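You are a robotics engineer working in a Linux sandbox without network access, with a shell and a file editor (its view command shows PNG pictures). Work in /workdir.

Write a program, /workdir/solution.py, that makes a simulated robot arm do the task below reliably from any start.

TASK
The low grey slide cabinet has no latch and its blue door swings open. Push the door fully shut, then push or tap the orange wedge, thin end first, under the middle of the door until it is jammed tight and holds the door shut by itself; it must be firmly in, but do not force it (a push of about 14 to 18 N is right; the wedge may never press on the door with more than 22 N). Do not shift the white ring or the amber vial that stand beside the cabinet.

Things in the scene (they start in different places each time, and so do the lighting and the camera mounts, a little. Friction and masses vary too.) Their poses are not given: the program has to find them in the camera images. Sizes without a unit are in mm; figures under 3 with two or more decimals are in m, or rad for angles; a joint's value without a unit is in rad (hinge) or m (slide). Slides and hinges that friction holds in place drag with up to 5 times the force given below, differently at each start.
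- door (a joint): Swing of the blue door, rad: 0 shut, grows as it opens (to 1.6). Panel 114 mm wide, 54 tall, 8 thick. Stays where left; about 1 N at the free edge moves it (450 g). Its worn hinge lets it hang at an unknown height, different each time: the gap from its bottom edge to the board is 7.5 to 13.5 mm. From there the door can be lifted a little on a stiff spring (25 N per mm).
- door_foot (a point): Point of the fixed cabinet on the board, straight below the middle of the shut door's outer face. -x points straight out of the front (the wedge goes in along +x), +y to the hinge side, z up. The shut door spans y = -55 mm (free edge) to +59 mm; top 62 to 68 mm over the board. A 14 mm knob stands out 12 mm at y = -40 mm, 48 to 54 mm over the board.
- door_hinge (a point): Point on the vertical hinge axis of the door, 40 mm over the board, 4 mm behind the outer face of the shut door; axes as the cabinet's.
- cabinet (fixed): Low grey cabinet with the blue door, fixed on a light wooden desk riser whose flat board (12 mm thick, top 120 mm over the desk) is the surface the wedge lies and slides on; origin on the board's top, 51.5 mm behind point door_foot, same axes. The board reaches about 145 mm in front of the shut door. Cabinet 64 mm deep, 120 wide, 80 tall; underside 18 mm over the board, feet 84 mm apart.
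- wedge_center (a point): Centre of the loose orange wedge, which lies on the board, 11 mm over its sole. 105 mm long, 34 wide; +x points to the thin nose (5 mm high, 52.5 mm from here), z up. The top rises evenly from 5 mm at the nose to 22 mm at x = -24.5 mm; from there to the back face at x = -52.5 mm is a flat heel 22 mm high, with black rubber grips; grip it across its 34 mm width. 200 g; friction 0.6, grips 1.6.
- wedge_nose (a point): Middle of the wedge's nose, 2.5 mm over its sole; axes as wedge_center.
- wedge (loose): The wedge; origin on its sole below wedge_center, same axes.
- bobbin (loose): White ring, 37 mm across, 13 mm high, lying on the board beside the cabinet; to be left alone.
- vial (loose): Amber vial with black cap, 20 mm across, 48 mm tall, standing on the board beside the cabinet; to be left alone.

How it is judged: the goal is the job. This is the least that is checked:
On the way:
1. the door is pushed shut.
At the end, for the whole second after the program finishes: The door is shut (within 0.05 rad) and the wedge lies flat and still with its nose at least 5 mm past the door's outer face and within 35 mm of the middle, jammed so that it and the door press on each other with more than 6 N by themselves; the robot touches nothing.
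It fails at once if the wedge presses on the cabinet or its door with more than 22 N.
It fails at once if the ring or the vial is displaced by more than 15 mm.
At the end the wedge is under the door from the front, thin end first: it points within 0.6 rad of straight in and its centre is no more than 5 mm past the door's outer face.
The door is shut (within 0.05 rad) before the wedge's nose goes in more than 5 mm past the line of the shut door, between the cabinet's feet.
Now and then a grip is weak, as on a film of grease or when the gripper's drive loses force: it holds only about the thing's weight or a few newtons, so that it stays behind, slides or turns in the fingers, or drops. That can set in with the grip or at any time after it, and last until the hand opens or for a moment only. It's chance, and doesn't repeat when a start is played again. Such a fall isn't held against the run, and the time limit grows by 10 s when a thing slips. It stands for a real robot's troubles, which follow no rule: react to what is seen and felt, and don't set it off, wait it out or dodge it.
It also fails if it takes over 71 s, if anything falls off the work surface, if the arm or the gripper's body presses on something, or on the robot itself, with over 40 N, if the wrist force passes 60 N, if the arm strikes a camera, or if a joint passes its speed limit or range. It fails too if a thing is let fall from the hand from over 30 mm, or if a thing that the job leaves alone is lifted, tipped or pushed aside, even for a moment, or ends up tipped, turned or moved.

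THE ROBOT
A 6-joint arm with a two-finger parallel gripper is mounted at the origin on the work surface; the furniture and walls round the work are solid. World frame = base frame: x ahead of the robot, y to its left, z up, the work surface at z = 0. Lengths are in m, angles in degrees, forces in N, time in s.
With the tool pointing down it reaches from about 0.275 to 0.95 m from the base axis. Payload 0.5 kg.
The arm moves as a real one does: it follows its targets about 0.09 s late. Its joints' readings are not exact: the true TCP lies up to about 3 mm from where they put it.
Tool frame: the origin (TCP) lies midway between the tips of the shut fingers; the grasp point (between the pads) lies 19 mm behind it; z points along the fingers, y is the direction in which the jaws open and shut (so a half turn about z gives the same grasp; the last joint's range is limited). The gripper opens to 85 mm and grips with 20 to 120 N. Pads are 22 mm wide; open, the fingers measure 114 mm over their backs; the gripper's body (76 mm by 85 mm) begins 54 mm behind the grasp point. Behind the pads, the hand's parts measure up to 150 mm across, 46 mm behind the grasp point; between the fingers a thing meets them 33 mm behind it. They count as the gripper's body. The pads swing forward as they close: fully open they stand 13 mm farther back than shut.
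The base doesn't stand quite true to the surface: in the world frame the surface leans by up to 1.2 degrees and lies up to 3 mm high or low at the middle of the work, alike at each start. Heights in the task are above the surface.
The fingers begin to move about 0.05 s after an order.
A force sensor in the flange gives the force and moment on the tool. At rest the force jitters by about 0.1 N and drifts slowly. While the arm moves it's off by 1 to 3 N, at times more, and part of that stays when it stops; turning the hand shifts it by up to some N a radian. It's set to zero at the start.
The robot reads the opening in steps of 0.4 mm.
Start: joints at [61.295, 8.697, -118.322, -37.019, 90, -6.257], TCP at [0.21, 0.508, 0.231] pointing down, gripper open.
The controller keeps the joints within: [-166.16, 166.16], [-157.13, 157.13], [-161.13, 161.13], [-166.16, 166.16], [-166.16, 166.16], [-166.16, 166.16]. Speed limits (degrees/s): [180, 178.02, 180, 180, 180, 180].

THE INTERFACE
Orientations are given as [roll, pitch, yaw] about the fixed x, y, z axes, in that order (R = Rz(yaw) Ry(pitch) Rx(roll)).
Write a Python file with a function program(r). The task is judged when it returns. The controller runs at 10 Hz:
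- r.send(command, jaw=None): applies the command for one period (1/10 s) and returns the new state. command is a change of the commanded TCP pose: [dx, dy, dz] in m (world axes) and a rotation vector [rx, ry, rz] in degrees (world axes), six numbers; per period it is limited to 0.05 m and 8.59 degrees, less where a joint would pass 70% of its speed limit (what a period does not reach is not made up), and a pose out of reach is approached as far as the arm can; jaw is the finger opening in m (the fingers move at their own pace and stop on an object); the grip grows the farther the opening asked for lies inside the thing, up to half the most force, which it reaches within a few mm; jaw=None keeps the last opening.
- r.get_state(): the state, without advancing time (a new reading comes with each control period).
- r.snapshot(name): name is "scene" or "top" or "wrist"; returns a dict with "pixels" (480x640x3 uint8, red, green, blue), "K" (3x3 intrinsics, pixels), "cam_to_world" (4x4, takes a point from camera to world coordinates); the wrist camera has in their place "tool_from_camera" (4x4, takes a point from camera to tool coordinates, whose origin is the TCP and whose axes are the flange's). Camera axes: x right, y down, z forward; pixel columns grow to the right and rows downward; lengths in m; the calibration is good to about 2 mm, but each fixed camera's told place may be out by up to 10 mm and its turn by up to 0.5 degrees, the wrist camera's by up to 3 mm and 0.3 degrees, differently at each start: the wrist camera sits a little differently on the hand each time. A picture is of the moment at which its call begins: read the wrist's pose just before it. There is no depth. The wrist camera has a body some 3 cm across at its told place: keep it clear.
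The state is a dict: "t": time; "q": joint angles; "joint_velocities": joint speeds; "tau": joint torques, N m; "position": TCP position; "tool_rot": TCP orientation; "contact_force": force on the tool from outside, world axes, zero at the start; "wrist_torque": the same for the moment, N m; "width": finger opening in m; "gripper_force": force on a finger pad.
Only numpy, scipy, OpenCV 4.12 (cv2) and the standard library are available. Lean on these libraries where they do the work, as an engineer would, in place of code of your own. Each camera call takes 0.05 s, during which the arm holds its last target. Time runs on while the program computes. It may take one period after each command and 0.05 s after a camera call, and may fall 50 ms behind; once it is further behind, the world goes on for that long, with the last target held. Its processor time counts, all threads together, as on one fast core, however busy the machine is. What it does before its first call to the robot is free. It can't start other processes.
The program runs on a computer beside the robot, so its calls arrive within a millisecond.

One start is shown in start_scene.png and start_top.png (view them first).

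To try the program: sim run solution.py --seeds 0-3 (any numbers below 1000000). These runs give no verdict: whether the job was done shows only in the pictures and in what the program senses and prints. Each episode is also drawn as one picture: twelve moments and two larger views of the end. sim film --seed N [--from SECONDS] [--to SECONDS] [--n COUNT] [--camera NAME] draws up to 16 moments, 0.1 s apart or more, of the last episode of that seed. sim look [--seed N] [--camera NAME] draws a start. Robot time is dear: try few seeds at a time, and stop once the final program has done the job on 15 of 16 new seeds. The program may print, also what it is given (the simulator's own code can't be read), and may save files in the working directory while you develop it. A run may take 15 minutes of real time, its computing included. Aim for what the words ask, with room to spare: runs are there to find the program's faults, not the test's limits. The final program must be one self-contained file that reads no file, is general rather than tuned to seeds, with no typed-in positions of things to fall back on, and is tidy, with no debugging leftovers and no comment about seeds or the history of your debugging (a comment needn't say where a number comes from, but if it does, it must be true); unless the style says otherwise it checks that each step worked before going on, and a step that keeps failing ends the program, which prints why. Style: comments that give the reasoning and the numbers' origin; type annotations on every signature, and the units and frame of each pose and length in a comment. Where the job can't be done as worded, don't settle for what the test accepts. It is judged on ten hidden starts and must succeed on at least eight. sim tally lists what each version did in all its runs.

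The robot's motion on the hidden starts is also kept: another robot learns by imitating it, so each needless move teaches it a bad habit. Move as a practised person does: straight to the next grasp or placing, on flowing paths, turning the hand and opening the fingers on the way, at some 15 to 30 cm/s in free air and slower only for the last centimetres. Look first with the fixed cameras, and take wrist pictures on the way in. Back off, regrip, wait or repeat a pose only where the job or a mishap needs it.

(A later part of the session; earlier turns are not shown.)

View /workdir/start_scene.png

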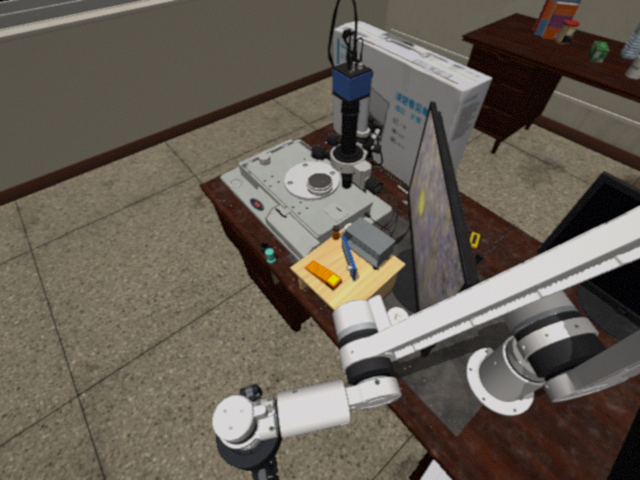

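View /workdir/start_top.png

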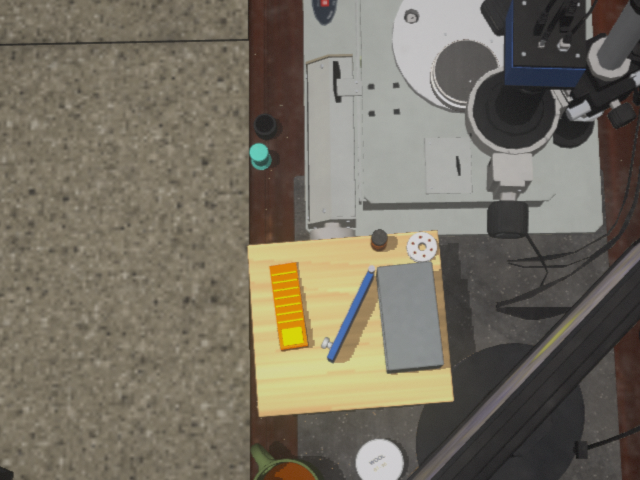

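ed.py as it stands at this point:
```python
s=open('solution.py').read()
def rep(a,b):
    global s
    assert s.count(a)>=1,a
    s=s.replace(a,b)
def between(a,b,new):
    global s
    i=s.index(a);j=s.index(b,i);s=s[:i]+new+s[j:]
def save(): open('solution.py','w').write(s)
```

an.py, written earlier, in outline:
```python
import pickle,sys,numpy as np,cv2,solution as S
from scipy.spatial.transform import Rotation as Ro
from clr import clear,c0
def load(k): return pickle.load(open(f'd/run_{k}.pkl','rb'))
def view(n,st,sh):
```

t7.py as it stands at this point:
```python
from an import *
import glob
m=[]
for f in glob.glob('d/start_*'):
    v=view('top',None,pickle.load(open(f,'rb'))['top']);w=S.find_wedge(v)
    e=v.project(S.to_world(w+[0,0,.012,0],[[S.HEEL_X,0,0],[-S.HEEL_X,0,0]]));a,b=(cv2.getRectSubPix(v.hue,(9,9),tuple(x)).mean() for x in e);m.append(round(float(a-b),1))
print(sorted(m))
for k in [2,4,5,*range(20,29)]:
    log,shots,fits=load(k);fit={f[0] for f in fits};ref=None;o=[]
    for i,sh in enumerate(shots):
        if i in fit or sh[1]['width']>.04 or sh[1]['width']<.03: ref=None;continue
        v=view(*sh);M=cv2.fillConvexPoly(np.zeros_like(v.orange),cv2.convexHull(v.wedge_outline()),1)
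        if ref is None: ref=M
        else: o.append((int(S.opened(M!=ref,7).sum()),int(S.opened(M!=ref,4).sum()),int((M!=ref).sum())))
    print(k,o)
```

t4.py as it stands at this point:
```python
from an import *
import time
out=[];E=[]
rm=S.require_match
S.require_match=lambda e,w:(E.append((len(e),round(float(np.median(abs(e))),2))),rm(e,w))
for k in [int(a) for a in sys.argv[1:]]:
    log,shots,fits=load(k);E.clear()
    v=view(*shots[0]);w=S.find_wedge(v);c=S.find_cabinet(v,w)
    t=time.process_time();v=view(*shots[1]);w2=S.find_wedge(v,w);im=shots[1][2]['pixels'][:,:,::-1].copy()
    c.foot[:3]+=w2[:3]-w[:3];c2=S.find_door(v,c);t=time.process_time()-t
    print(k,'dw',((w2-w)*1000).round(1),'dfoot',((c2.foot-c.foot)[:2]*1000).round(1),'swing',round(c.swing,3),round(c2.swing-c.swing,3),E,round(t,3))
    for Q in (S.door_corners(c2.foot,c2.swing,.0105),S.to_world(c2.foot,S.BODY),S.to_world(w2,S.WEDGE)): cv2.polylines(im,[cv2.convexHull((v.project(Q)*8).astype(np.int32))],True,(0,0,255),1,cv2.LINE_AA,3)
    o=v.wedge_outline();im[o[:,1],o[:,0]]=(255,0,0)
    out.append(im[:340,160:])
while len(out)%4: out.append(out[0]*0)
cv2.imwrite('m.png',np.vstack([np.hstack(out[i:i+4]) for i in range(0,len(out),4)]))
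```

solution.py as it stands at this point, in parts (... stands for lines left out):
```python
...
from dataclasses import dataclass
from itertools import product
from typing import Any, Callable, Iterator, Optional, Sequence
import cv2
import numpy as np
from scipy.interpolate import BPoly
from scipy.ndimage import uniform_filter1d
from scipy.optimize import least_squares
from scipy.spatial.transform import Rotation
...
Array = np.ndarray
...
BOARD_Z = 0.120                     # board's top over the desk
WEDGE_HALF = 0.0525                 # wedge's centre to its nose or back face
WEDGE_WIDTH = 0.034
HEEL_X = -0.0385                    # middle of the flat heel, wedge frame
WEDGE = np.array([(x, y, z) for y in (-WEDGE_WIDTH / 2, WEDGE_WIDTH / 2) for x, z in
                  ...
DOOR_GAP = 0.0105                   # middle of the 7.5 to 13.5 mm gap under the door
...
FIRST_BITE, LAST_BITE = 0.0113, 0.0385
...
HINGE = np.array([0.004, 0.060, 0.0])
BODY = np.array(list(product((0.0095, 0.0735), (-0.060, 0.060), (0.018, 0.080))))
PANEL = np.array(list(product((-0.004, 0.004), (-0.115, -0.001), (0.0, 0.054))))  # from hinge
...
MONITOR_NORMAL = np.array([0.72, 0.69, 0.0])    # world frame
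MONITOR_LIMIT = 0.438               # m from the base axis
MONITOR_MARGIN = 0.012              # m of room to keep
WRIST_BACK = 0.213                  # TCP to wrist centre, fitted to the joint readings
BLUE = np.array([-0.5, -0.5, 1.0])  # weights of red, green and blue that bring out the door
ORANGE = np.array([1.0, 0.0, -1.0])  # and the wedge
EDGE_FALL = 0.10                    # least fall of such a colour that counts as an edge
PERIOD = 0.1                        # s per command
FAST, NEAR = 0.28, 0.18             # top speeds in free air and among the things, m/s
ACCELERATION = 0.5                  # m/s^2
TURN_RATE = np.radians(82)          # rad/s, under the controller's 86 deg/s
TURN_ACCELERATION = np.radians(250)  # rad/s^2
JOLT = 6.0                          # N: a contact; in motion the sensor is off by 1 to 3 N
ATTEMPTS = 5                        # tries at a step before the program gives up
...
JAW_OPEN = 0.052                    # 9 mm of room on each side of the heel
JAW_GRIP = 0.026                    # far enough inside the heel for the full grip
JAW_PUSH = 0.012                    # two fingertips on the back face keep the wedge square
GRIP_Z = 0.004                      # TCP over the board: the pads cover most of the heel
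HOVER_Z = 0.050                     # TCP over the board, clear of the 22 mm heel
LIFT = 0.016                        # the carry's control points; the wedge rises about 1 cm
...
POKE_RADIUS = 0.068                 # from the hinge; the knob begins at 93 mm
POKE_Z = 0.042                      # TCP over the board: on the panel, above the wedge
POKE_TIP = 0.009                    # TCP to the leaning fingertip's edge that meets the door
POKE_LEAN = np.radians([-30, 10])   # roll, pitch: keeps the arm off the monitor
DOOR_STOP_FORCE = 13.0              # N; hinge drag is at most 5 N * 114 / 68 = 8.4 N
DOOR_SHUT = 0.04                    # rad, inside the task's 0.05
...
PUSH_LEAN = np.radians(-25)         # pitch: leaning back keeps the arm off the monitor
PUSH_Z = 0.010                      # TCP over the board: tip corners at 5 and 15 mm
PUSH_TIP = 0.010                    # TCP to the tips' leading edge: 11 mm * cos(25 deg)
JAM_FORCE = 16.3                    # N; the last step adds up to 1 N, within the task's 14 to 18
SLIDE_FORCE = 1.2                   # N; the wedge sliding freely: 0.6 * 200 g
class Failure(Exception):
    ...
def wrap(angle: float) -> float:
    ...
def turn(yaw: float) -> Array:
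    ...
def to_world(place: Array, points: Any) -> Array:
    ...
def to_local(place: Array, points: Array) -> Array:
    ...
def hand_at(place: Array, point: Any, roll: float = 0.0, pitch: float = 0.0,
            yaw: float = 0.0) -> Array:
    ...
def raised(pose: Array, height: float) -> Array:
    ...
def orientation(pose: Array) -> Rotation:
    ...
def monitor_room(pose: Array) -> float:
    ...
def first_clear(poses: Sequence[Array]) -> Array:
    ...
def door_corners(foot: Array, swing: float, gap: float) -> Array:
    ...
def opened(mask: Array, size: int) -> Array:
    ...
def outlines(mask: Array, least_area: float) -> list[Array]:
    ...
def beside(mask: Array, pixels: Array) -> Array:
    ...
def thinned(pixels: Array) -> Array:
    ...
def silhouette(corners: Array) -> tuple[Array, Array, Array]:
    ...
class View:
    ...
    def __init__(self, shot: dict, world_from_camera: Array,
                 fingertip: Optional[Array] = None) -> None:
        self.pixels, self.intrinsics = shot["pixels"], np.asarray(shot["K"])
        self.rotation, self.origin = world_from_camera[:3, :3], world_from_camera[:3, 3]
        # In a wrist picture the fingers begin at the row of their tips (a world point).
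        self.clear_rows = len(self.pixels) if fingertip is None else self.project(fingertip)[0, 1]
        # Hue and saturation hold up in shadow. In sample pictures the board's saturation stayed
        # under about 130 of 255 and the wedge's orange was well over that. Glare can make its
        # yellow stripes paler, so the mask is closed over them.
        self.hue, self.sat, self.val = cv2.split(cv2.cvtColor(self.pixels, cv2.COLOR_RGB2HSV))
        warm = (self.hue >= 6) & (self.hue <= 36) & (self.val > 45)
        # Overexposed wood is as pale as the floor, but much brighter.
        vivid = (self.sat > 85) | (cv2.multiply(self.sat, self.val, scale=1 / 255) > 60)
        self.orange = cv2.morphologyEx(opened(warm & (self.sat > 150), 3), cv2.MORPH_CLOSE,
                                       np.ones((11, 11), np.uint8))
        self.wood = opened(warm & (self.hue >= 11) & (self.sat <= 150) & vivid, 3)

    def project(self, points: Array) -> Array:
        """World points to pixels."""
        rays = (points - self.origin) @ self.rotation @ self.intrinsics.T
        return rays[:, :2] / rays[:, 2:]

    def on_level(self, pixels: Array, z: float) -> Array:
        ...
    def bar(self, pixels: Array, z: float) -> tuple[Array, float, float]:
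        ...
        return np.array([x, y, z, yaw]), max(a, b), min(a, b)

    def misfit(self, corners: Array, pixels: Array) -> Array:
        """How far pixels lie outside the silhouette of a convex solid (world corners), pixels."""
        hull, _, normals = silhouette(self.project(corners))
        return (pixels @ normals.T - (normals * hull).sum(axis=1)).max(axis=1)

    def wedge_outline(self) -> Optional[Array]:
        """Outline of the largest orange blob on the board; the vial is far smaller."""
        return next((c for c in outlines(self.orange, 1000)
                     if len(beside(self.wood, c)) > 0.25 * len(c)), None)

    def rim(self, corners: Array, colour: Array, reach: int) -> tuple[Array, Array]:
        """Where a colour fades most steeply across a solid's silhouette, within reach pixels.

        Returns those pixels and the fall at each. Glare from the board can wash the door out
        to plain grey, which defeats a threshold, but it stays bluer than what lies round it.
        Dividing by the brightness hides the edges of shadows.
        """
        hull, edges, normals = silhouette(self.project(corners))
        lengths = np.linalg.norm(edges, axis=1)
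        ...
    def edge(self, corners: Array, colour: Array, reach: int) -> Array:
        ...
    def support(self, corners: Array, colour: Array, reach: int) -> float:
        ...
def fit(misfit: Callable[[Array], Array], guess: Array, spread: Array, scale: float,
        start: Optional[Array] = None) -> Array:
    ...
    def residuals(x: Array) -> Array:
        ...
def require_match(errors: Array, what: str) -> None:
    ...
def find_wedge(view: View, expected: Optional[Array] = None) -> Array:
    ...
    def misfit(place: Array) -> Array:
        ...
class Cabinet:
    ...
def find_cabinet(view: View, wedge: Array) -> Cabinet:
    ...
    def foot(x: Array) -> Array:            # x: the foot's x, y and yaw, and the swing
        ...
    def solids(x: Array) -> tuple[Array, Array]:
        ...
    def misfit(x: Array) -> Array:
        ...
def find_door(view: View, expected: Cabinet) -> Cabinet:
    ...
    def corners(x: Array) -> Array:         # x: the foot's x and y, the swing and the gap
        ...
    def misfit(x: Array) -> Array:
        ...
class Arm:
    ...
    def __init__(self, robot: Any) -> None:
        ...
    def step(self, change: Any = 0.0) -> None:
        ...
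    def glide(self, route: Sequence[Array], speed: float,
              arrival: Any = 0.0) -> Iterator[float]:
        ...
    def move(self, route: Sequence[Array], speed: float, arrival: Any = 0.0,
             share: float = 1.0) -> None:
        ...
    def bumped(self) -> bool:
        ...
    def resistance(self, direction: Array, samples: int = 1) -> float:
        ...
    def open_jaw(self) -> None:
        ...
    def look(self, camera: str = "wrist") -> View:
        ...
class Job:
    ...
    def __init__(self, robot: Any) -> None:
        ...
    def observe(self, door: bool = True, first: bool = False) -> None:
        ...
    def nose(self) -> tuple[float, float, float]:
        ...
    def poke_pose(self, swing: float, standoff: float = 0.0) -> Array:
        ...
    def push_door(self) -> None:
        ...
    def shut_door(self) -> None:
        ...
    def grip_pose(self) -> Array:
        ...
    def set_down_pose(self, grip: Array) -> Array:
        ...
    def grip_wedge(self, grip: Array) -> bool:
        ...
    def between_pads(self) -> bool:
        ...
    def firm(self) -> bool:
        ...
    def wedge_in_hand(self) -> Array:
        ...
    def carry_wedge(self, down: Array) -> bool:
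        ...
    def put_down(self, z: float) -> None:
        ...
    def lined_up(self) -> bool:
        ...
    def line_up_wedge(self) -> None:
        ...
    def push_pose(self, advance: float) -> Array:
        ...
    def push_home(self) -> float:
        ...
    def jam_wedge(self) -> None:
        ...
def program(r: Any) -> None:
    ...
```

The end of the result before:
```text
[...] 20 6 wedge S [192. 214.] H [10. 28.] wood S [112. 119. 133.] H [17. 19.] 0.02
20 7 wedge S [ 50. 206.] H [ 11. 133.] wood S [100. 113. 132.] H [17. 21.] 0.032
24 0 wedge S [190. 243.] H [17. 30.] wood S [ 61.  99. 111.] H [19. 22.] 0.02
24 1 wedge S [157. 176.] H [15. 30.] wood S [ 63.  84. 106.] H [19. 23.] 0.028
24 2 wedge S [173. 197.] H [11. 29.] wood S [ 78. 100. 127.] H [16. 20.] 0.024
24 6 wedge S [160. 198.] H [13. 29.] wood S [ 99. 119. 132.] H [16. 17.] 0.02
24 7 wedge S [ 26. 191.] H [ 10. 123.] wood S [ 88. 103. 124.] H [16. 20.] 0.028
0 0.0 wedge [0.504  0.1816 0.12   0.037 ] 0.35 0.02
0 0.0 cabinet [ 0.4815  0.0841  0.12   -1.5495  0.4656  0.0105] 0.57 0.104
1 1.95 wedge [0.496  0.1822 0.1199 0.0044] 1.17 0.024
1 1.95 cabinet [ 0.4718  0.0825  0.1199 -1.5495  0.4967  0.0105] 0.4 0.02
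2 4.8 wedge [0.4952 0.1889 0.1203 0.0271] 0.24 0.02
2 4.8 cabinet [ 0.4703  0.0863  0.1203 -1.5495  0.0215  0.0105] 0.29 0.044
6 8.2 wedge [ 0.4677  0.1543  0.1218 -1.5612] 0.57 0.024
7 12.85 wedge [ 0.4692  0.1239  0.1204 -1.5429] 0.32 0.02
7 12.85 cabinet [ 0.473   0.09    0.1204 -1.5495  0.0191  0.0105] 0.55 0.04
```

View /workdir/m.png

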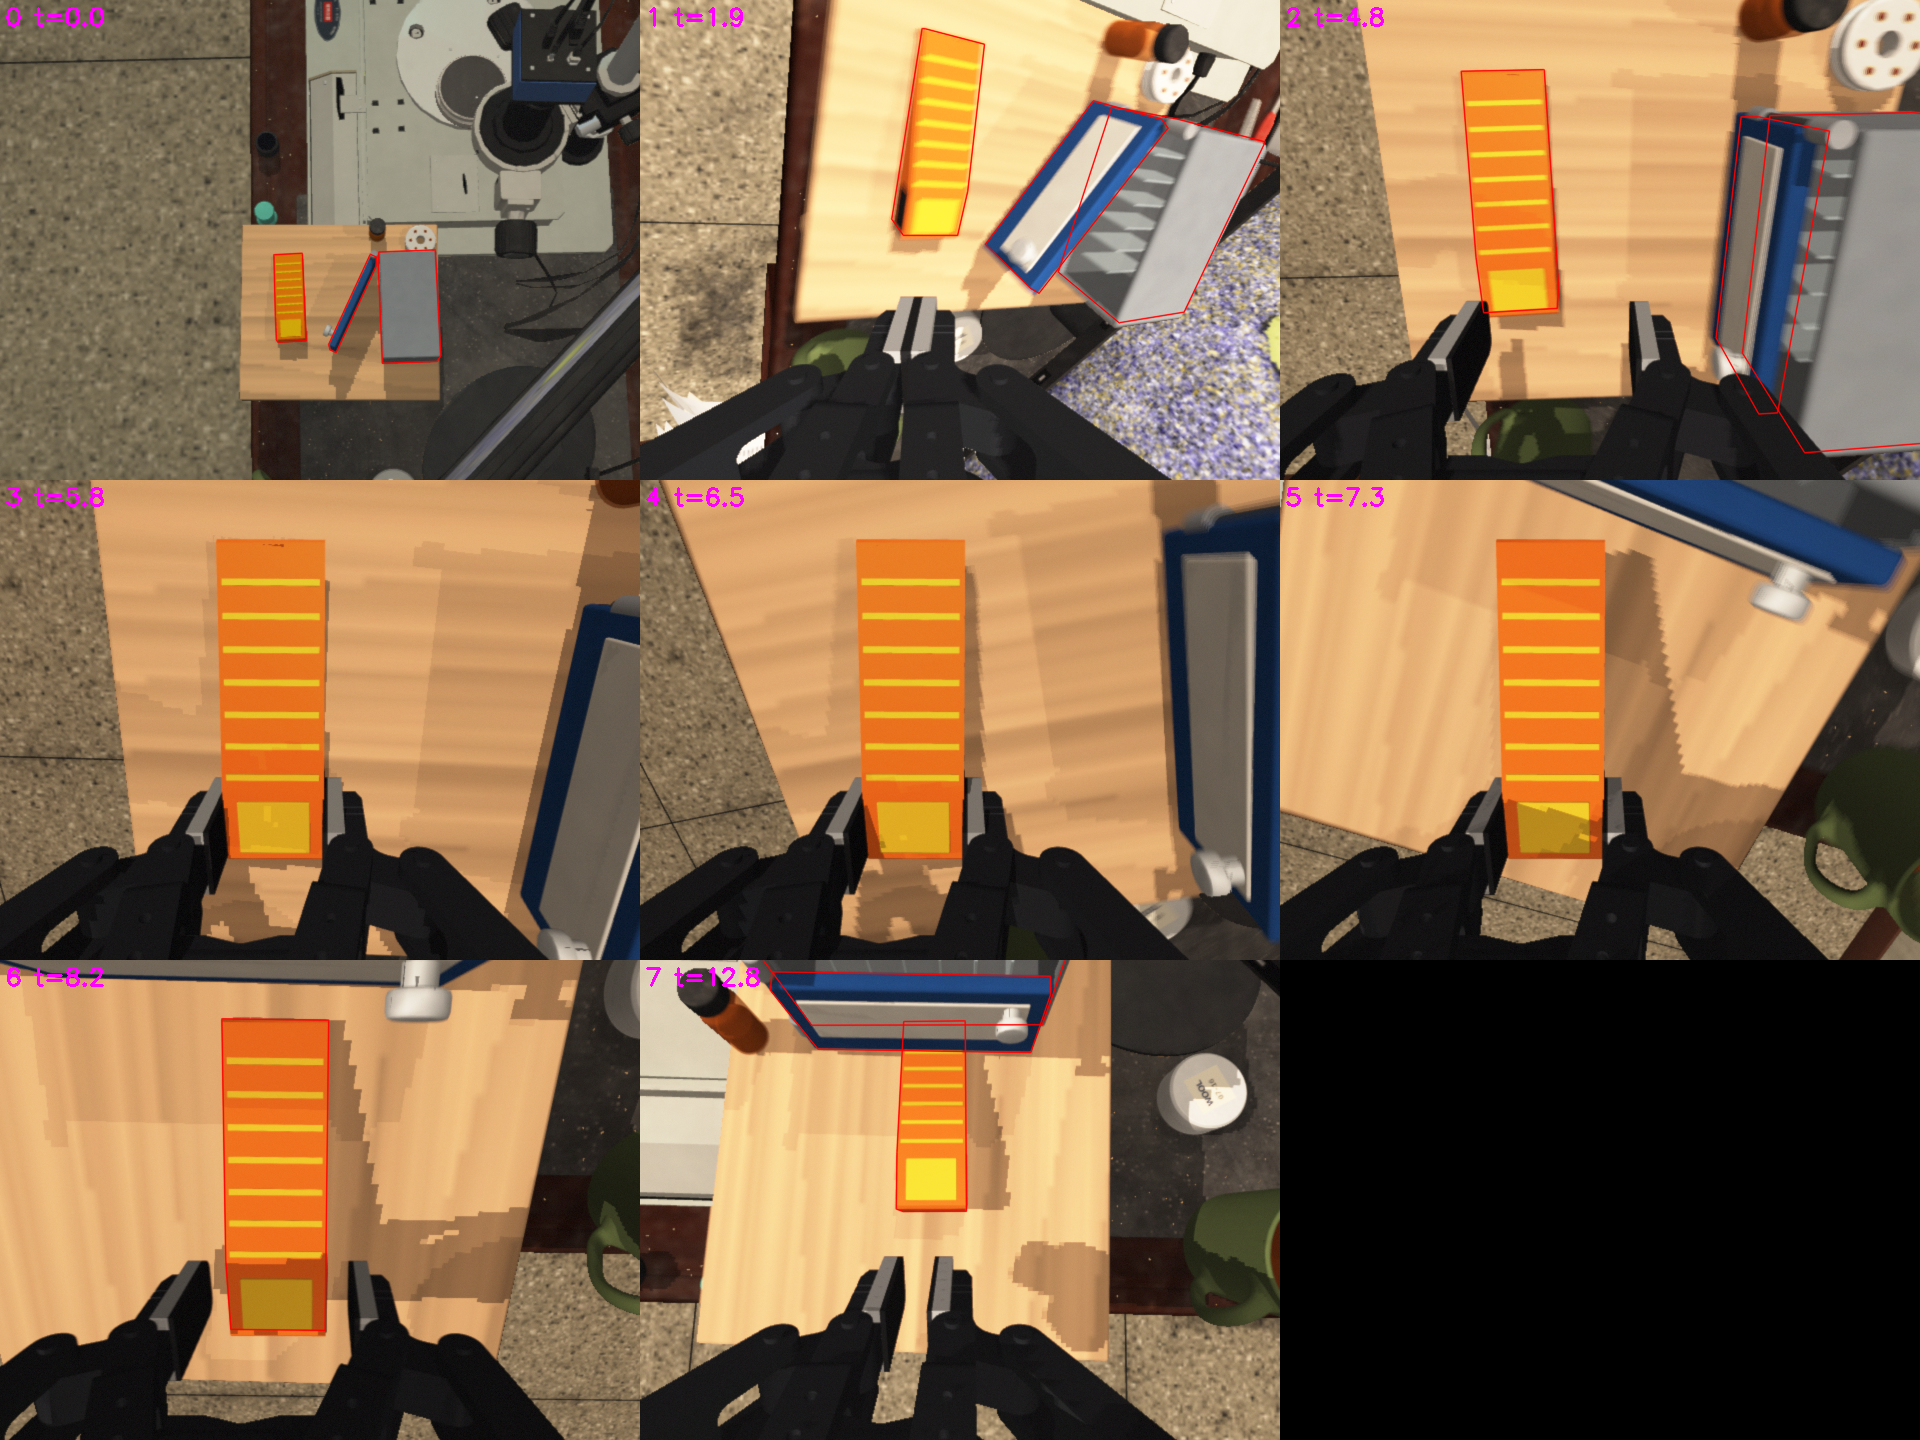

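```bash
cd /workdir; python3 - <<'E'
from ed import *
between("        # Hue and saturation hold","    def project",'''        # Hue and saturation hold up in shadow. Overexposed wood is as pale as the floor, but
        # much brighter.
        self.hue, self.sat, self.val = cv2.split(cv2.cvtColor(self.pixels, cv2.COLOR_RGB2HSV))
        warm = (self.hue >= 6) & (self.hue <= 36) & (self.val > 45)
        vivid = warm & ((self.sat > 85) | (cv2.multiply(self.sat, self.val, scale=1 / 255) > 60))
        # In sample pictures the board's saturation reached 140 of 255 and the wedge's orange
        # lay well above it. Warm light raises both, so the dividing line rises with the board's.
        sample = self.sat[::4, ::4][vivid[::4, ::4]]
        strong = self.sat > max(150.0, np.median(sample) + 35.0 if len(sample) else 0.0)
        self.wood = opened(vivid & ~strong & (self.hue >= 9), 3)
        # Glare can pale the wedge's yellow stripes, so its mask is closed over them.
        self.orange = cv2.morphologyEx(opened(warm & strong, 3), cv2.MORPH_CLOSE,
                                       np.ones((11, 11), np.uint8))

''')
save()
E
cat > t9.py <<'E'
from an import *
import glob
worst=[];n=0
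for k in [*range(20,30)]:
    log,shots,fits=load(k)
    for f in fits:
        if f[1]!='wedge': continue
        for tint in ([1,1,1],[1,.95,.86],[.9,.97,1.08]):
            nm,st,sh=shots[f[0]];sh=dict(sh,pixels=np.clip(sh['pixels']*np.array(tint),0,255).astype(np.uint8))
            try: w=S.find_wedge(view(nm,st,sh),None if f[0]==0 else f[2]);e=np.linalg.norm(w[:3]-f[2][:3])*1e3
            except S.Failure as x: e=999
            n+=1
            if e>1: print(k,f[0],tint,round(e,1))
print(n)
E
python3 t9.py; python3 t7.py | cut -c1-150; python3 t4.py 2 3 4 5 $(seq 6 19) | cut -c1-75; awk 'length>100' solution.py
```

```text
20 0 [1, 0.95, 0.86] 999
20 1 [0.9, 0.97, 1.08] 1.3
20 2 [0.9, 0.97, 1.08] 1.5
21 0 [0.9, 0.97, 1.08] 999
21 1 [0.9, 0.97, 1.08] 999
21 6 [0.9, 0.97, 1.08] 12.1
21 7 [0.9, 0.97, 1.08] 999
22 0 [0.9, 0.97, 1.08] 999
23 0 [0.9, 0.97, 1.08] 999
23 1 [1, 0.95, 0.86] 129.6
23 1 [0.9, 0.97, 1.08] 999
23 7 [1, 1, 1] 23.5
23 7 [1, 0.95, 0.86] 23.5
23 7 [0.9, 0.97, 1.08] 5.0
24 0 [0.9, 0.97, 1.08] 1.0
24 1 [0.9, 0.97, 1.08] 1.1
24 2 [0.9, 0.97, 1.08] 2.5
25 0 [0.9, 0.97, 1.08] 999
25 1 [1, 0.95, 0.86] 129.6
25 1 [0.9, 0.97, 1.08] 999
25 7 [0.9, 0.97, 1.08] 10.2
26 0 [0.9, 0.97, 1.08] 999
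27 0 [0.9, 0.97, 1.08] 999
27 1 [0.9, 0.97, 1.08] 999
27 2 [0.9, 0.97, 1.08] 54.2
27 3 [0.9, 0.97, 1.08] 2.7
27 6 [0.9, 0.97, 1.08] 2.7
27 10 [0.9, 0.97, 1.08] 3.1
28 0 [0.9, 0.97, 1.08] 999
28 2 [0.9, 0.97, 1.08] 1.7
28 4 [0.9, 0.97, 1.08] 1.8
28 9 [0.9, 0.97, 1.08] 1.8
28 11 [0.9, 0.97, 1.08] 999
29 0 [1, 0.95, 0.86] 276.6
29 1 [1, 0.95, 0.86] 1.6
29 1 [0.9, 0.97, 1.08] 2.0
156
[8.3, 8.4, 8.9, 9.3, 9.4, 9.6, 9.8, 9.9, 9.9, 10.2, 10.4, 10.4, 10.6, 10.8, 10.9, 11.0, 11.1, 11.2, 11.2, 11.5, 11.5, 11.6, 11.7, 11.7]
2 [(0, 0, 154), (0, 0, 101)]
4 [(0, 0, 159), (0, 0, 191)]
5 [(0, 0, 40), (0, 0, 189)]
20 [(0, 0, 65), (0, 0, 158)]
21 [(0, 0, 176), (0, 0, 132)]
22 [(0, 0, 66), (0, 0, 154)]
23 [(0, 0, 101), (0, 0, 234)]
24 [(0, 0, 183), (0, 0, 46)]
25 [(0, 0, 103), (0, 0, 232)]
26 [(0, 0, 59), (0, 0, 139)]
27 [(0, 0, 24), (0, 0, 26), (0, 0, 99)]
28 [(0, 0, 49), (0, 0, 71)]
2 dw [-10.7  -5.6   0.6  -2.3] dfoot [-0.1  0.7] swing 0.417 -0.001 [(120, 
3 dw [  2.8 -15.3   0.8  -7.7] dfoot [-1.3 -2.8] swing 0.363 0.023 [(119, 0
4 dw [ -4.2   3.3   0.3 -14.8] dfoot [-0.7 -0.7] swing 0.439 0.012 [(120, 0
5 dw [-14.1  -9.1   0.3 -14.7] dfoot [-1.5 -0.9] swing 0.453 0.02 [(120, 0.
6 dw [ -5.   -2.2   0.7 -16. ] dfoot [ 0.2 -0.9] swing 0.312 0.015 [(120, 0
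7 dw [ 5.3 -7.6 -0.2 -3.3] dfoot [-1.2 -2.4] swing 0.521 0.016 [(120, 0.63)
8 dw [ 0.4 -4.4  0.3 -3.4] dfoot [-2.3 -2.7] swing 0.316 0.01 [(120, 0.4), 
9 dw [ -6.   -3.5   0.6 -12.4] dfoot [-2.2 -1. ] swing 0.408 0.011 [(120, 0
10 dw [ -3.5  -0.9   0.4 -12.9] dfoot [-1.6 -2.7] swing 0.42 0.028 [(120, 0
11 dw [-4.9 -6.8  0.3 -7.6] dfoot [-1.  -2.1] swing 0.47 0.018 [(119, 0.5),
12 dw [  6.6  -8.6   0.1 -17.7] dfoot [-1.5 -0.7] swing 0.404 0.025 [(120, 
13 dw [-12.8 -10.4   0.5 -11.9] dfoot [-1.7 -2.5] swing 0.455 0.017 [(112, 
14 dw [ -3.9 -11.2   0.6  -8.5] dfoot [-0.3  0.1] swing 0.514 0.013 [(119, 
15 dw [-14.  -12.4   0.7 -14.8] dfoot [ 1.5 -0.2] swing 0.292 0.007 [(119, 
16 dw [ -2.5 -17.2   0.7 -22.3] dfoot [-1.3 -1. ] swing 0.437 0.021 [(120, 
17 dw [-3.  -8.8 -0.4 -7.1] dfoot [-1.6 -4.8] swing 0.315 0.029 [(119, 0.58
18 dw [ -0.4   3.6   0.7 -10.5] dfoot [ 0.5 -2.1] swing 0.309 0.011 [(120, 
19 dw [  9.1 -10.4   0.5 -13.3] dfoot [-1.1 -1.9] swing 0.436 0.027 [(119,
```

```bash
cd /workdir; python3 - <<'E'
from ed import *
between("        # Hue and saturation hold","        # Glare can pale",'''        # Hue and saturation hold up in shadow. Wedge and board are both warm in hue, but in
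        # sample pictures the board had at most about two thirds of the wedge's saturation.
        # The light shifts both, so the line is drawn from the most saturated pixels.
        self.hue, self.sat, self.val = cv2.split(cv2.cvtColor(self.pixels, cv2.COLOR_RGB2HSV))
        warm = (self.hue >= 6) & (self.hue <= 45) & (self.sat > 40) & (self.val > 50)
        sample = (self.sat * (warm & (self.val > 100)))[::4, ::4]
        strong = self.sat > 0.74 * np.percentile(sample, 99.7)
        self.wood = opened(warm & ~strong, 3)
''')
between("    def wedge_outline","    def rim(",'''    def wedge_outline(self) -> Optional[Array]:
        """Outline of the largest orange blob of the wedge's shape; an end may be hidden."""
        for outline in outlines(self.orange, 1000):
            _, length, width = self.bar(outline, BOARD_Z + 0.012)
            if 0.055 < length < 0.130 and 0.025 < width < 0.052:
                return outline
        return None

''')
save()
E
python3 t9.py; python3 t7.py | cut -c1-150; python3 t4.py 2 3 4 5 $(seq 6 19) | cut -c1-75; awk 'length>100' solution.py
cat > t10.py <<'E'
from an import *
import glob
W=[];L=[]
for f in glob.glob('d/start_*'):
    sh=pickle.load(open(f,'rb'))['top'];R=[]
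    for tint in ([1,1,1],[1,.95,.86],[.9,.97,1.08]):
        v=view('top',None,dict(sh,pixels=np.clip(sh['pixels']*np.array(tint),0,255).astype(np.uint8)))
        try: w=S.find_wedge(v);c=S.find_cabinet(v,w);R.append(np.r_[w,c.foot,c.swing])
        except S.Failure as e: print(f,tint,e)
    W.append(np.ptp(R,axis=0))
print(np.max(W,0).round(4))
for k in range(2,30):
    for sh in load(k)[1]:
        v=view(*sh);o=v.wedge_outline()
        if o is None: print('none',k,sh[1]['t'],sh[2]['pixels'].max())
        else: L.append(v.bar(o,.132)[1:])
print(np.min(L,0),np.max(L,0))
E
python3 t10.py
```

```text
23 7 [1, 1, 1] 23.5
23 7 [1, 0.95, 0.86] 23.5
23 7 [0.9, 0.97, 1.08] 23.5
27 1 [0.9, 0.97, 1.08] 2.9
29 1 [1, 1, 1] 1.9
29 1 [1, 0.95, 0.86] 1.9
29 1 [0.9, 0.97, 1.08] 2.0
156
[8.3, 8.4, 8.9, 9.3, 9.4, 9.6, 9.8, 9.9, 9.9, 10.2, 10.4, 10.4, 10.6, 10.8, 10.9, 11.0, 11.1, 11.2, 11.2, 11.5, 11.5, 11.5, 11.7, 11.7]
2 [(0, 0, 156), (0, 0, 160)]
4 [(0, 0, 144), (0, 0, 165)]
5 [(0, 0, 27), (0, 0, 173)]
20 [(0, 0, 76), (0, 0, 300)]
21 [(0, 0, 99), (0, 0, 134)]
22 [(0, 0, 105), (0, 0, 119)]
23 [(0, 0, 35), (0, 0, 183)]
24 [(0, 0, 37), (0, 0, 59)]
25 [(0, 0, 38), (0, 0, 185)]
26 [(0, 0, 99), (0, 0, 121)]
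27 [(0, 0, 101), (0, 0, 86), (0, 0, 35)]
28 [(0, 0, 118), (0, 0, 35)]
2 dw [-10.7  -5.6   0.6  -2.6] dfoot [-0.2  0.7] swing 0.417 -0.001 [(119, 
3 dw [  2.7 -15.3   0.8  -7.2] dfoot [-1.3 -2.8] swing 0.363 0.023 [(119, 0
4 dw [ -4.2   3.3   0.2 -15. ] dfoot [-0.7 -0.7] swing 0.439 0.012 [(120, 0
5 dw [-14.2  -9.    0.5 -14.6] dfoot [-1.4 -1. ] swing 0.453 0.02 [(120, 0.
6 dw [ -5.   -2.2   0.8 -15.8] dfoot [ 0.2 -0.9] swing 0.312 0.015 [(119, 0
7 dw [ 5.2 -7.6 -0.2 -3.8] dfoot [-1.1 -2.4] swing 0.521 0.016 [(120, 0.64)
8 dw [ 0.4 -4.4  0.3 -3.3] dfoot [-2.3 -2.7] swing 0.316 0.009 [(120, 0.4),
9 dw [ -6.   -3.5   0.6 -12.1] dfoot [-2.2 -1. ] swing 0.408 0.011 [(120, 0
10 dw [ -3.5  -0.9   0.4 -13.2] dfoot [-1.6 -2.7] swing 0.42 0.028 [(120, 0
11 dw [-4.9 -6.8  0.3 -8.5] dfoot [-0.9 -2.1] swing 0.47 0.018 [(119, 0.5),
12 dw [  6.6  -8.6   0.1 -17.8] dfoot [-1.5 -0.7] swing 0.404 0.024 [(120, 
13 dw [-12.9 -10.4   0.5 -11. ] dfoot [-1.7 -2.5] swing 0.455 0.017 [(119, 
14 dw [ -2.7 -11.    0.7  -9.3] dfoot [-1.5 -0.1] swing 0.514 0.013 [(119, 
15 dw [-14.  -12.5   0.8 -13.2] dfoot [ 1.5 -0.2] swing 0.292 0.007 [(119, 
16 dw [ -2.5 -17.2   0.7 -22.2] dfoot [-1.4 -1. ] swing 0.437 0.021 [(120, 
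17 dw [-3.  -8.6 -0.3 -4.7] dfoot [-1.6 -5. ] swing 0.315 0.029 [(118, 0.59
18 dw [ -0.4   3.6   0.7 -10.7] dfoot [ 0.5 -2.1] swing 0.309 0.011 [(120, 
19 dw [  9.2 -10.4   0.6 -14.4] dfoot [-1.2 -1.9] swing 0.436 0.027 [(119, 
[0.0001 0.     0.     0.0018 0.0002 0.0003 0.     0.0054 0.0081]
[0.06245585 0.03275879] [0.12854421 0.04622462]
```

```bash
cd /workdir; sed -i 's/if 0.055 < length < 0.130 and 0.025 < width < 0.052:/if 0.045 < length < 0.150 and 0.025 < width < 0.052:        # m/' solution.py; sed -n 150,260p solution.py; sim run solution.py --seeds 2000-2007
```

```text


# ---------------------------------------------------------------- vision

def opened(mask: Array, size: int) -> Array:
    """A mask without its parts thinner than size pixels."""
    return cv2.morphologyEx(mask.astype(np.uint8), cv2.MORPH_OPEN, np.ones((size, size), np.uint8))


def outlines(mask: Array, least_area: float) -> list[Array]:
    """Outline pixels (column, row) of each blob of a mask, largest blob first."""
    found, _ = cv2.findContours(mask, cv2.RETR_EXTERNAL, cv2.CHAIN_APPROX_NONE)
    return sorted((c[:, 0] for c in found if cv2.contourArea(c) > least_area),
                  key=cv2.contourArea, reverse=True)


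def beside(mask: Array, pixels: Array) -> Array:
    """Those of the pixels that lie within three pixels of a mask."""
    columns, rows = np.rint(pixels).astype(int).T
    return pixels[cv2.dilate(mask, np.ones((7, 7), np.uint8))[rows, columns] > 0]


def thinned(pixels: Array) -> Array:
    """At most 150 of the pixels, so that a fit takes well under a control period."""
    return pixels[::len(pixels) // 150 + 1]


def silhouette(corners: Array) -> tuple[Array, Array, Array]:
    """Convex hull of pixel corners: its vertices, edge vectors and outward unit normals."""
    hull = corners[cv2.convexHull(corners.astype(np.float32), returnPoints=False)[:, 0]]
    edges = np.roll(hull, -1, axis=0) - hull
    return hull, edges, edges[:, ::-1] * [1, -1] / np.linalg.norm(edges, axis=1, keepdims=True)


class View:
    """One picture, its camera pose and its colour masks."""

    def __init__(self, shot: dict, world_from_camera: Array,
                 fingertip: Optional[Array] = None) -> None:
        self.pixels, self.intrinsics = shot["pixels"], np.asarray(shot["K"])
        self.rotation, self.origin = world_from_camera[:3, :3], world_from_camera[:3, 3]
        # In a wrist picture the fingers begin at the row of their tips (a world point).
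        self.clear_rows = len(self.pixels) if fingertip is None else self.project(fingertip)[0, 1]
        # Hue and saturation hold up in shadow. Wedge and board are both warm in hue, but in
        # sample pictures the board had at most about two thirds of the wedge's saturation.
        # The light shifts both, so the line is drawn from the most saturated pixels.
        self.hue, self.sat, self.val = cv2.split(cv2.cvtColor(self.pixels, cv2.COLOR_RGB2HSV))
        warm = (self.hue >= 6) & (self.hue <= 45) & (self.sat > 40) & (self.val > 50)
        sample = (self.sat * (warm & (self.val > 100)))[::4, ::4]
        strong = self.sat > 0.74 * np.percentile(sample, 99.7)
        self.wood = opened(warm & ~strong, 3)
        # Glare can pale the wedge's yellow stripes, so its mask is closed over them.
        self.orange = cv2.morphologyEx(opened(warm & strong, 3), cv2.MORPH_CLOSE,
                                       np.ones((11, 11), np.uint8))

    def project(self, points: Array) -> Array:
        """World points to pixels."""
        rays = (points - self.origin) @ self.rotation @ self.intrinsics.T
        return rays[:, :2] / rays[:, 2:]

    def on_level(self, pixels: Array, z: float) -> Array:
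        """Pixels to world points at height z."""
        rays = np.c_[pixels, np.ones(len(pixels))] @ np.linalg.inv(self.intrinsics).T
        rays = rays @ self.rotation.T
        return self.origin + rays * (z - self.origin[2]) / rays[:, 2:]

    def bar(self, pixels: Array, z: float) -> tuple[Array, float, float]:
        """Smallest rectangle round the pixels at height z: its place, length and width."""
        (x, y), (a, b), degrees = cv2.minAreaRect(self.on_level(pixels, z)[:, :2].astype("f4"))
        yaw = np.radians(degrees if a > b else degrees + 90)
        return np.array([x, y, z, yaw]), max(a, b), min(a, b)

    def misfit(self, corners: Array, pixels: Array) -> Array:
        """How far pixels lie outside the silhouette of a convex solid (world corners), pixels."""
        hull, _, normals = silhouette(self.project(corners))
        return (pixels @ normals.T - (normals * hull).sum(axis=1)).max(axis=1)

    def wedge_outline(self) -> Optional[Array]:
        """Outline of the largest orange blob of the wedge's shape; an end may be hidden."""
        for outline in outlines(self.orange, 1000):
            _, length, width = self.bar(outline, BOARD_Z + 0.012)
            if 0.045 < length < 0.150 and 0.025 < width < 0.052:        # m
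                return outline
        return None

    def rim(self, corners: Array, colour: Array, reach: int) -> tuple[Array, Array]:
        """Where a colour fades most steeply across a solid's silhouette, within reach pixels.

        Returns those pixels and the fall at each. Glare from the board can wash the door out
        to plain grey, which defeats a threshold, but it stays bluer than what lies round it.
        Dividing by the brightness hides the edges of shadows.
        """
        hull, edges, normals = silhouette(self.project(corners))
        lengths = np.linalg.norm(edges, axis=1)
        along = np.interp(np.arange(120) / 120 * lengths.sum(), np.r_[0, lengths.cumsum()],
                          np.arange(len(hull) + 1))
        side = along.astype(int)
        points = hull[side] + edges[side] * (along - side)[:, None]
        rays = points[:, None] + normals[side, None] * np.arange(-reach - 2, reach + 3)[:, None]
        rays = rays[((rays > 0) & (rays < np.array(self.hue.shape[::-1]) - 1)).all(axis=(1, 2))]
        if not len(rays):
            return np.empty((0, 2)), np.empty(0)
        rgb = cv2.remap(self.pixels, rays.astype(np.float32), None, cv2.INTER_LINEAR)
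        strength = uniform_filter1d(rgb @ colour / (rgb.max(axis=2) + 20.0), 3, axis=1)
        fall = strength[:, :-4] - strength[:, 4:]
        # The centroid of the peak places the edge to a fraction of a pixel.
        near_peak = np.abs(np.arange(fall.shape[1]) - fall.argmax(axis=1)[:, None]) <= 3
        peak = fall.max(axis=1)
        weights = near_peak * np.maximum(fall - peak[:, None] / 2, 1e-9)
        weights /= weights.sum(axis=1, keepdims=True)
        return (rays[:, 2:-2] * weights[..., None]).sum(axis=1), peak
seed 2000: ran (14.6 s)
  peaks (forces smoothed over 0.04 s; joint_speed as a share of its limit): {'wrist_N': 16.7, 'joint_speed': 0.41}
  printed:
    Pushed with 16.9 N: nose 25 mm in, -1 mm off the middle, skew 0.01 rad, door at 0.005 rad.
seed 2001: ran (15.6 s)
  peaks (forces smoothed over 0.04 s; joint_speed as a share of its limit): {'wrist_N': 17.19, 'joint_speed': 0.47}
  printed:
    Pushed with 17.3 N: nose 26 mm in, -8 mm off the middle, skew 0.01 rad, door at 0.016 rad.
seed 2002: ran (14.4 s)
  peaks (forces smoothed over 0.04 s; joint_speed as a share of its limit): {'wrist_N': 17.99, 'joint_speed': 0.44}
  printed:
    Pushed with 16.7 N: nose 28 mm in, -3 mm off the middle, skew 0.01 rad, door at 0.015 rad.
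seed 2003: ran (14.6 s)
  peaks (forces smoothed over 0.04 s; joint_speed as a share of its limit): {'wrist_N': 15.64, 'joint_speed': 0.42}
  printed:
    Pushed with 16.4 N: nose 17 mm in, -2 mm off the middle, skew 0.01 rad, door at 0.008 rad.
seed 2004: ran (14.9 s)
  peaks (forces smoothed over 0.04 s; joint_speed as a share of its limit): {'wrist_N': 16.75, 'joint_speed': 0.43}
  printed:
    Pushed with 16.5 N: nose 22 mm in, -4 mm off the middle, skew 0.01 rad, door at 0.008 rad.
seed 2005: ran (16.45 s)
  peaks (forces smoothed over 0.04 s; joint_speed as a share of its limit): {'wrist_N': 17.2, 'joint_speed': 0.44}
  printed:
    The wedge is slipping; setting it down to look again.
    Pushed with 16.9 N: nose 20 mm in, -4 mm off the middle, skew 0.01 rad, door at -0.004 rad.
seed 2006: ran (15.8 s)
  peaks (forces smoothed over 0.04 s; joint_speed as a share of its limit): {'wrist_N': 16.6, 'joint_speed': 0.43}
  printed:
    Pushed with 16.5 N: nose 39 mm in, -4 mm off the middle, skew 0.01 rad, door at 0.003 rad.
seed 2007: ran (14.9 s)
  peaks (forces smoothed over 0.04 s; joint_speed as a share of its limit): {'wrist_N': 18.5, 'joint_speed': 0.44}
  printed:
    Pushed with 16.6 N: nose 34 mm in, -5 mm off the middle, skew 0.02 rad, door at 0.013 rad.
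seed 2000 drawn, picture: /workdir/pics/film_74_2000.png
seed 2001 drawn, picture: /workdir/pics/film_74_2001.png
seed 2002 drawn, picture: /workdir/pics/film_74_2002.png
seed 2003 drawn, picture: /workdir/pics/film_74_2003.png
seed 2004 drawn, picture: /workdir/pics/film_74_2004.png
seed 2005 drawn, picture: /workdir/pics/film_74_2005.png
seed 2006 drawn, picture: /workdir/pics/film_74_2006.png
seed 2007 drawn, picture: /workdir/pics/film_74_2007.png
8 run
```

```bash
cd /workdir; sim run solution.py --seeds 2008-2015; python3 -c "
import cv2,numpy as np,glob
ims=[]
for s in range(2000,2016):
    a=cv2.imread(glob.glob(f'pics/film_*_{s}.png')[0])[675:];ims.append(np.hstack([cv2.resize(a[:300,50:500],(300,200)),a[170:370,800:980]]))
cv2.imwrite('m.png',np.vstack([np.hstack(ims[i:i+4]) for i in range(0,16,4)]))"
```

View /workdir/m.png

```text
seed 2008: ran (15.1 s)
  peaks (forces smoothed over 0.04 s; joint_speed as a share of its limit): {'wrist_N': 15.58, 'joint_speed': 0.42}
  printed:
    Pushed with 16.5 N: nose 30 mm in, -5 mm off the middle, skew 0.01 rad, door at 0.002 rad.
seed 2009: ran (14.5 s)
  peaks (forces smoothed over 0.04 s; joint_speed as a share of its limit): {'wrist_N': 16.88, 'joint_speed': 0.44}
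  printed:
    Pushed with 16.4 N: nose 19 mm in, -5 mm off the middle, skew 0.01 rad, door at 0.000 rad.
seed 2010: ran (15.4 s)
  peaks (forces smoothed over 0.04 s; joint_speed as a share of its limit): {'wrist_N': 17.35, 'joint_speed': 0.42}
  printed:
    Pushed with 17.3 N: nose 37 mm in, 2 mm off the middle, skew 0.02 rad, door at -0.001 rad.
seed 2011: ran (15.6 s)
  peaks (forces smoothed over 0.04 s; joint_speed as a share of its limit): {'wrist_N': 19.79, 'joint_speed': 0.43}
  printed:
    Pushed with 16.8 N: nose 35 mm in, -2 mm off the middle, skew 0.02 rad, door at 0.006 rad.
seed 2012: ran (16.6 s)
  peaks (forces smoothed over 0.04 s; joint_speed as a share of its limit): {'wrist_N': 17.49, 'joint_speed': 0.44}
  printed:
    The wedge is slipping; setting it down to look again.
    Pushed with 16.7 N: nose 18 mm in, -4 mm off the middle, skew 0.01 rad, door at 0.012 rad.
seed 2013: ran (15.8 s)
  peaks (forces smoothed over 0.04 s; joint_speed as a share of its limit): {'wrist_N': 16.66, 'joint_speed': 0.45}
  printed:
    Pushed with 16.7 N: nose 31 mm in, -2 mm off the middle, skew 0.02 rad, door at 0.004 rad.
seed 2014: ran (14.46 s, 0.06 s of it while the program computed)
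  peaks (forces smoothed over 0.04 s; joint_speed as a share of its limit): {'wrist_N': 15.95, 'joint_speed': 0.42}
  printed:
    Pushed with 16.3 N: nose 25 mm in, -3 mm off the middle, skew 0.02 rad, door at 0.009 rad.
seed 2015: ran (16.4 s)
  peaks (forces smoothed over 0.04 s; joint_speed as a share of its limit): {'wrist_N': 17.15, 'joint_speed': 0.46}
  printed:
    Pushed with 16.3 N: nose 40 mm in, -6 mm off the middle, skew 0.01 rad, door at 0.013 rad.
seed 2008 drawn, picture: /workdir/pics/film_82_2008.png
seed 2009 drawn, picture: /workdir/pics/film_82_2009.png
seed 2010 drawn, picture: /workdir/pics/film_82_2010.png
seed 2011 drawn, picture: /workdir/pics/film_82_2011.png
seed 2012 drawn, picture: /workdir/pics/film_82_2012.png
seed 2013 drawn, picture: /workdir/pics/film_82_2013.png
seed 2014 drawn, picture: /workdir/pics/film_82_2014.png
seed 2015 drawn, picture: /workdir/pics/film_82_2015.png
8 run
```

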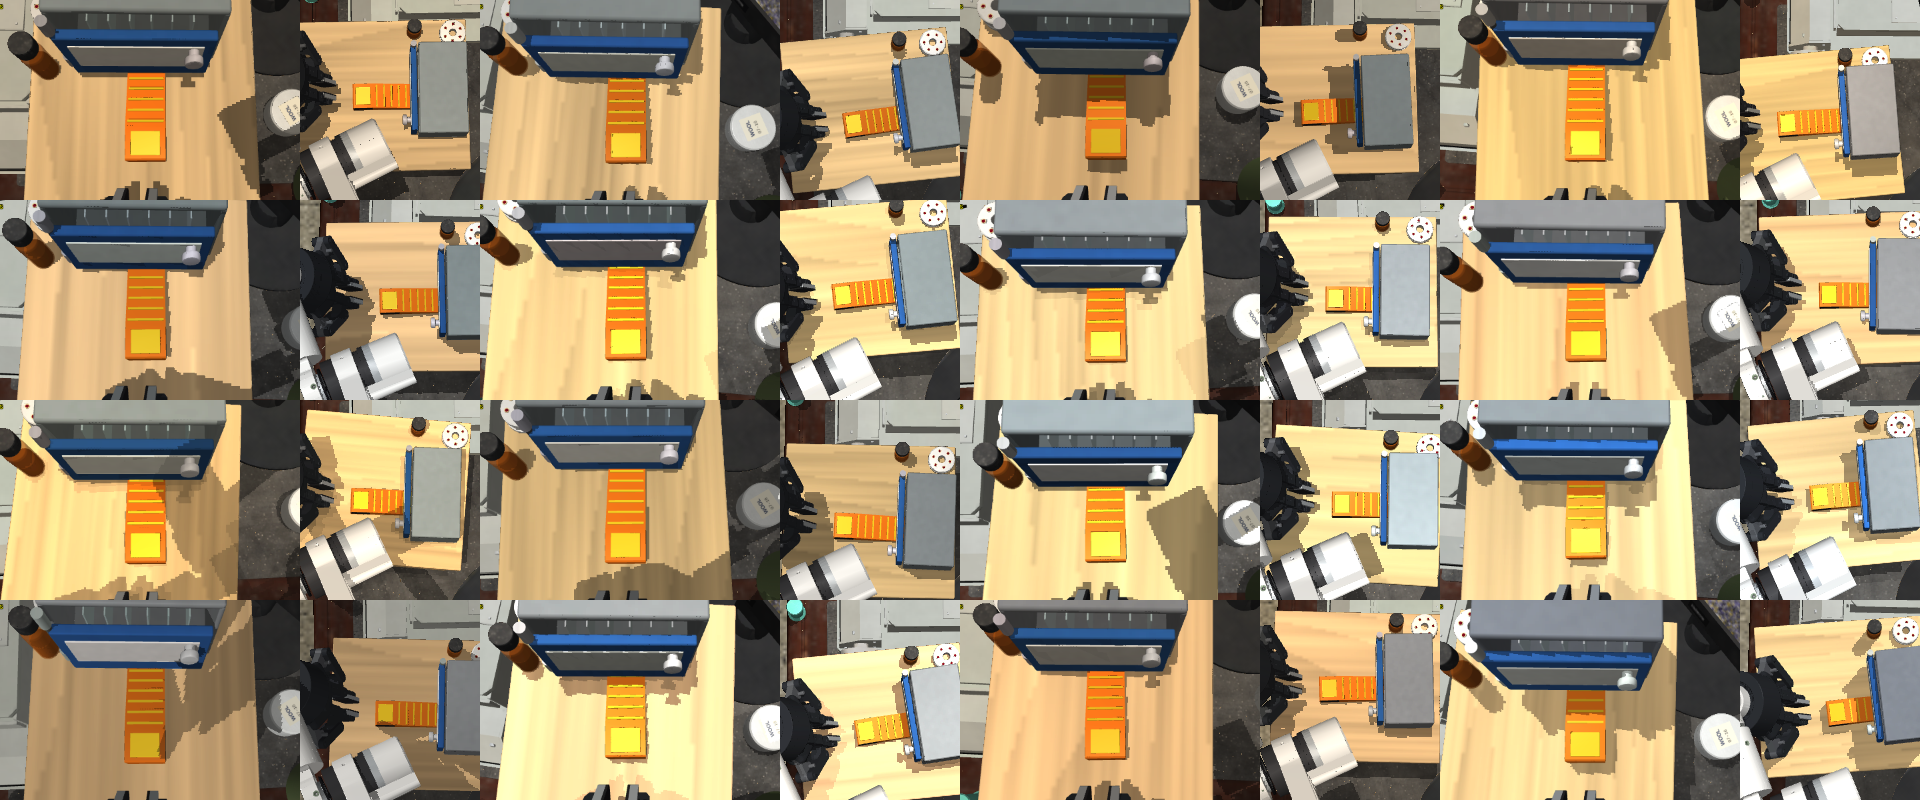

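```bash
cd /workdir && sim tally; python3 -m py_compile solution.py && wc -l solution.py
```

```text
versions 1-4: 28 runs
version 5, dev.py: 1 runs, on seeds 0; peak wrist force 28 N, highest fall 0 mm, largest shift of a thing to be left alone 0 mm
version 6, dev.py: 1 runs, on seeds 0; peak wrist force 22 N, highest fall 0 mm, largest shift of a thing to be left alone 0 mm
version 7, dev.py: 1 runs, on seeds 0; peak wrist force 20 N, highest fall 0 mm, largest shift of a thing to be left alone 0 mm
version 8, dev.py: 3 runs, on seeds 1-3; peak wrist force 20 N, highest fall 1 mm, largest shift of a thing to be left alone 0 mm
version 9, dev.py: 14 runs, on seeds 4-17; peak wrist force 2 N, highest fall 0 mm, largest shift of a thing to be left alone 0 mm
version 10, dev.py: 5 runs, on seeds 1,4-5,11,15; peak wrist force 19 N, highest fall 0 mm, largest shift of a thing to be left alone 0 mm
version 11, dev.py: 2 runs, on seeds 5,11; peak wrist force 20 N, highest fall 0 mm, largest shift of a thing to be left alone 0 mm
version 12, dev.py: 1 runs, on seeds 6; peak wrist force 19 N, highest fall 2 mm, largest shift of a thing to be left alone 0 mm
version 13, dev.py: 1 runs, on seeds 7; peak wrist force 16 N, highest fall 0 mm, largest shift of a thing to be left alone 0 mm
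version 14, solution.py: 8 runs, on seeds 1000-1007; peak wrist force 18 N, highest fall 3 mm, largest shift of a thing to be left alone 0 mm
version 15, dev.py: 1 runs, on seeds 1002; peak wrist force 16 N, highest fall 0 mm, largest shift of a thing to be left alone 0 mm
version 16, solution.py as it stands: 16 runs, on seeds 2000-2015; peak wrist force 20 N, highest fall 3 mm, largest shift of a thing to be left alone 0 mm
722 solution.py
```

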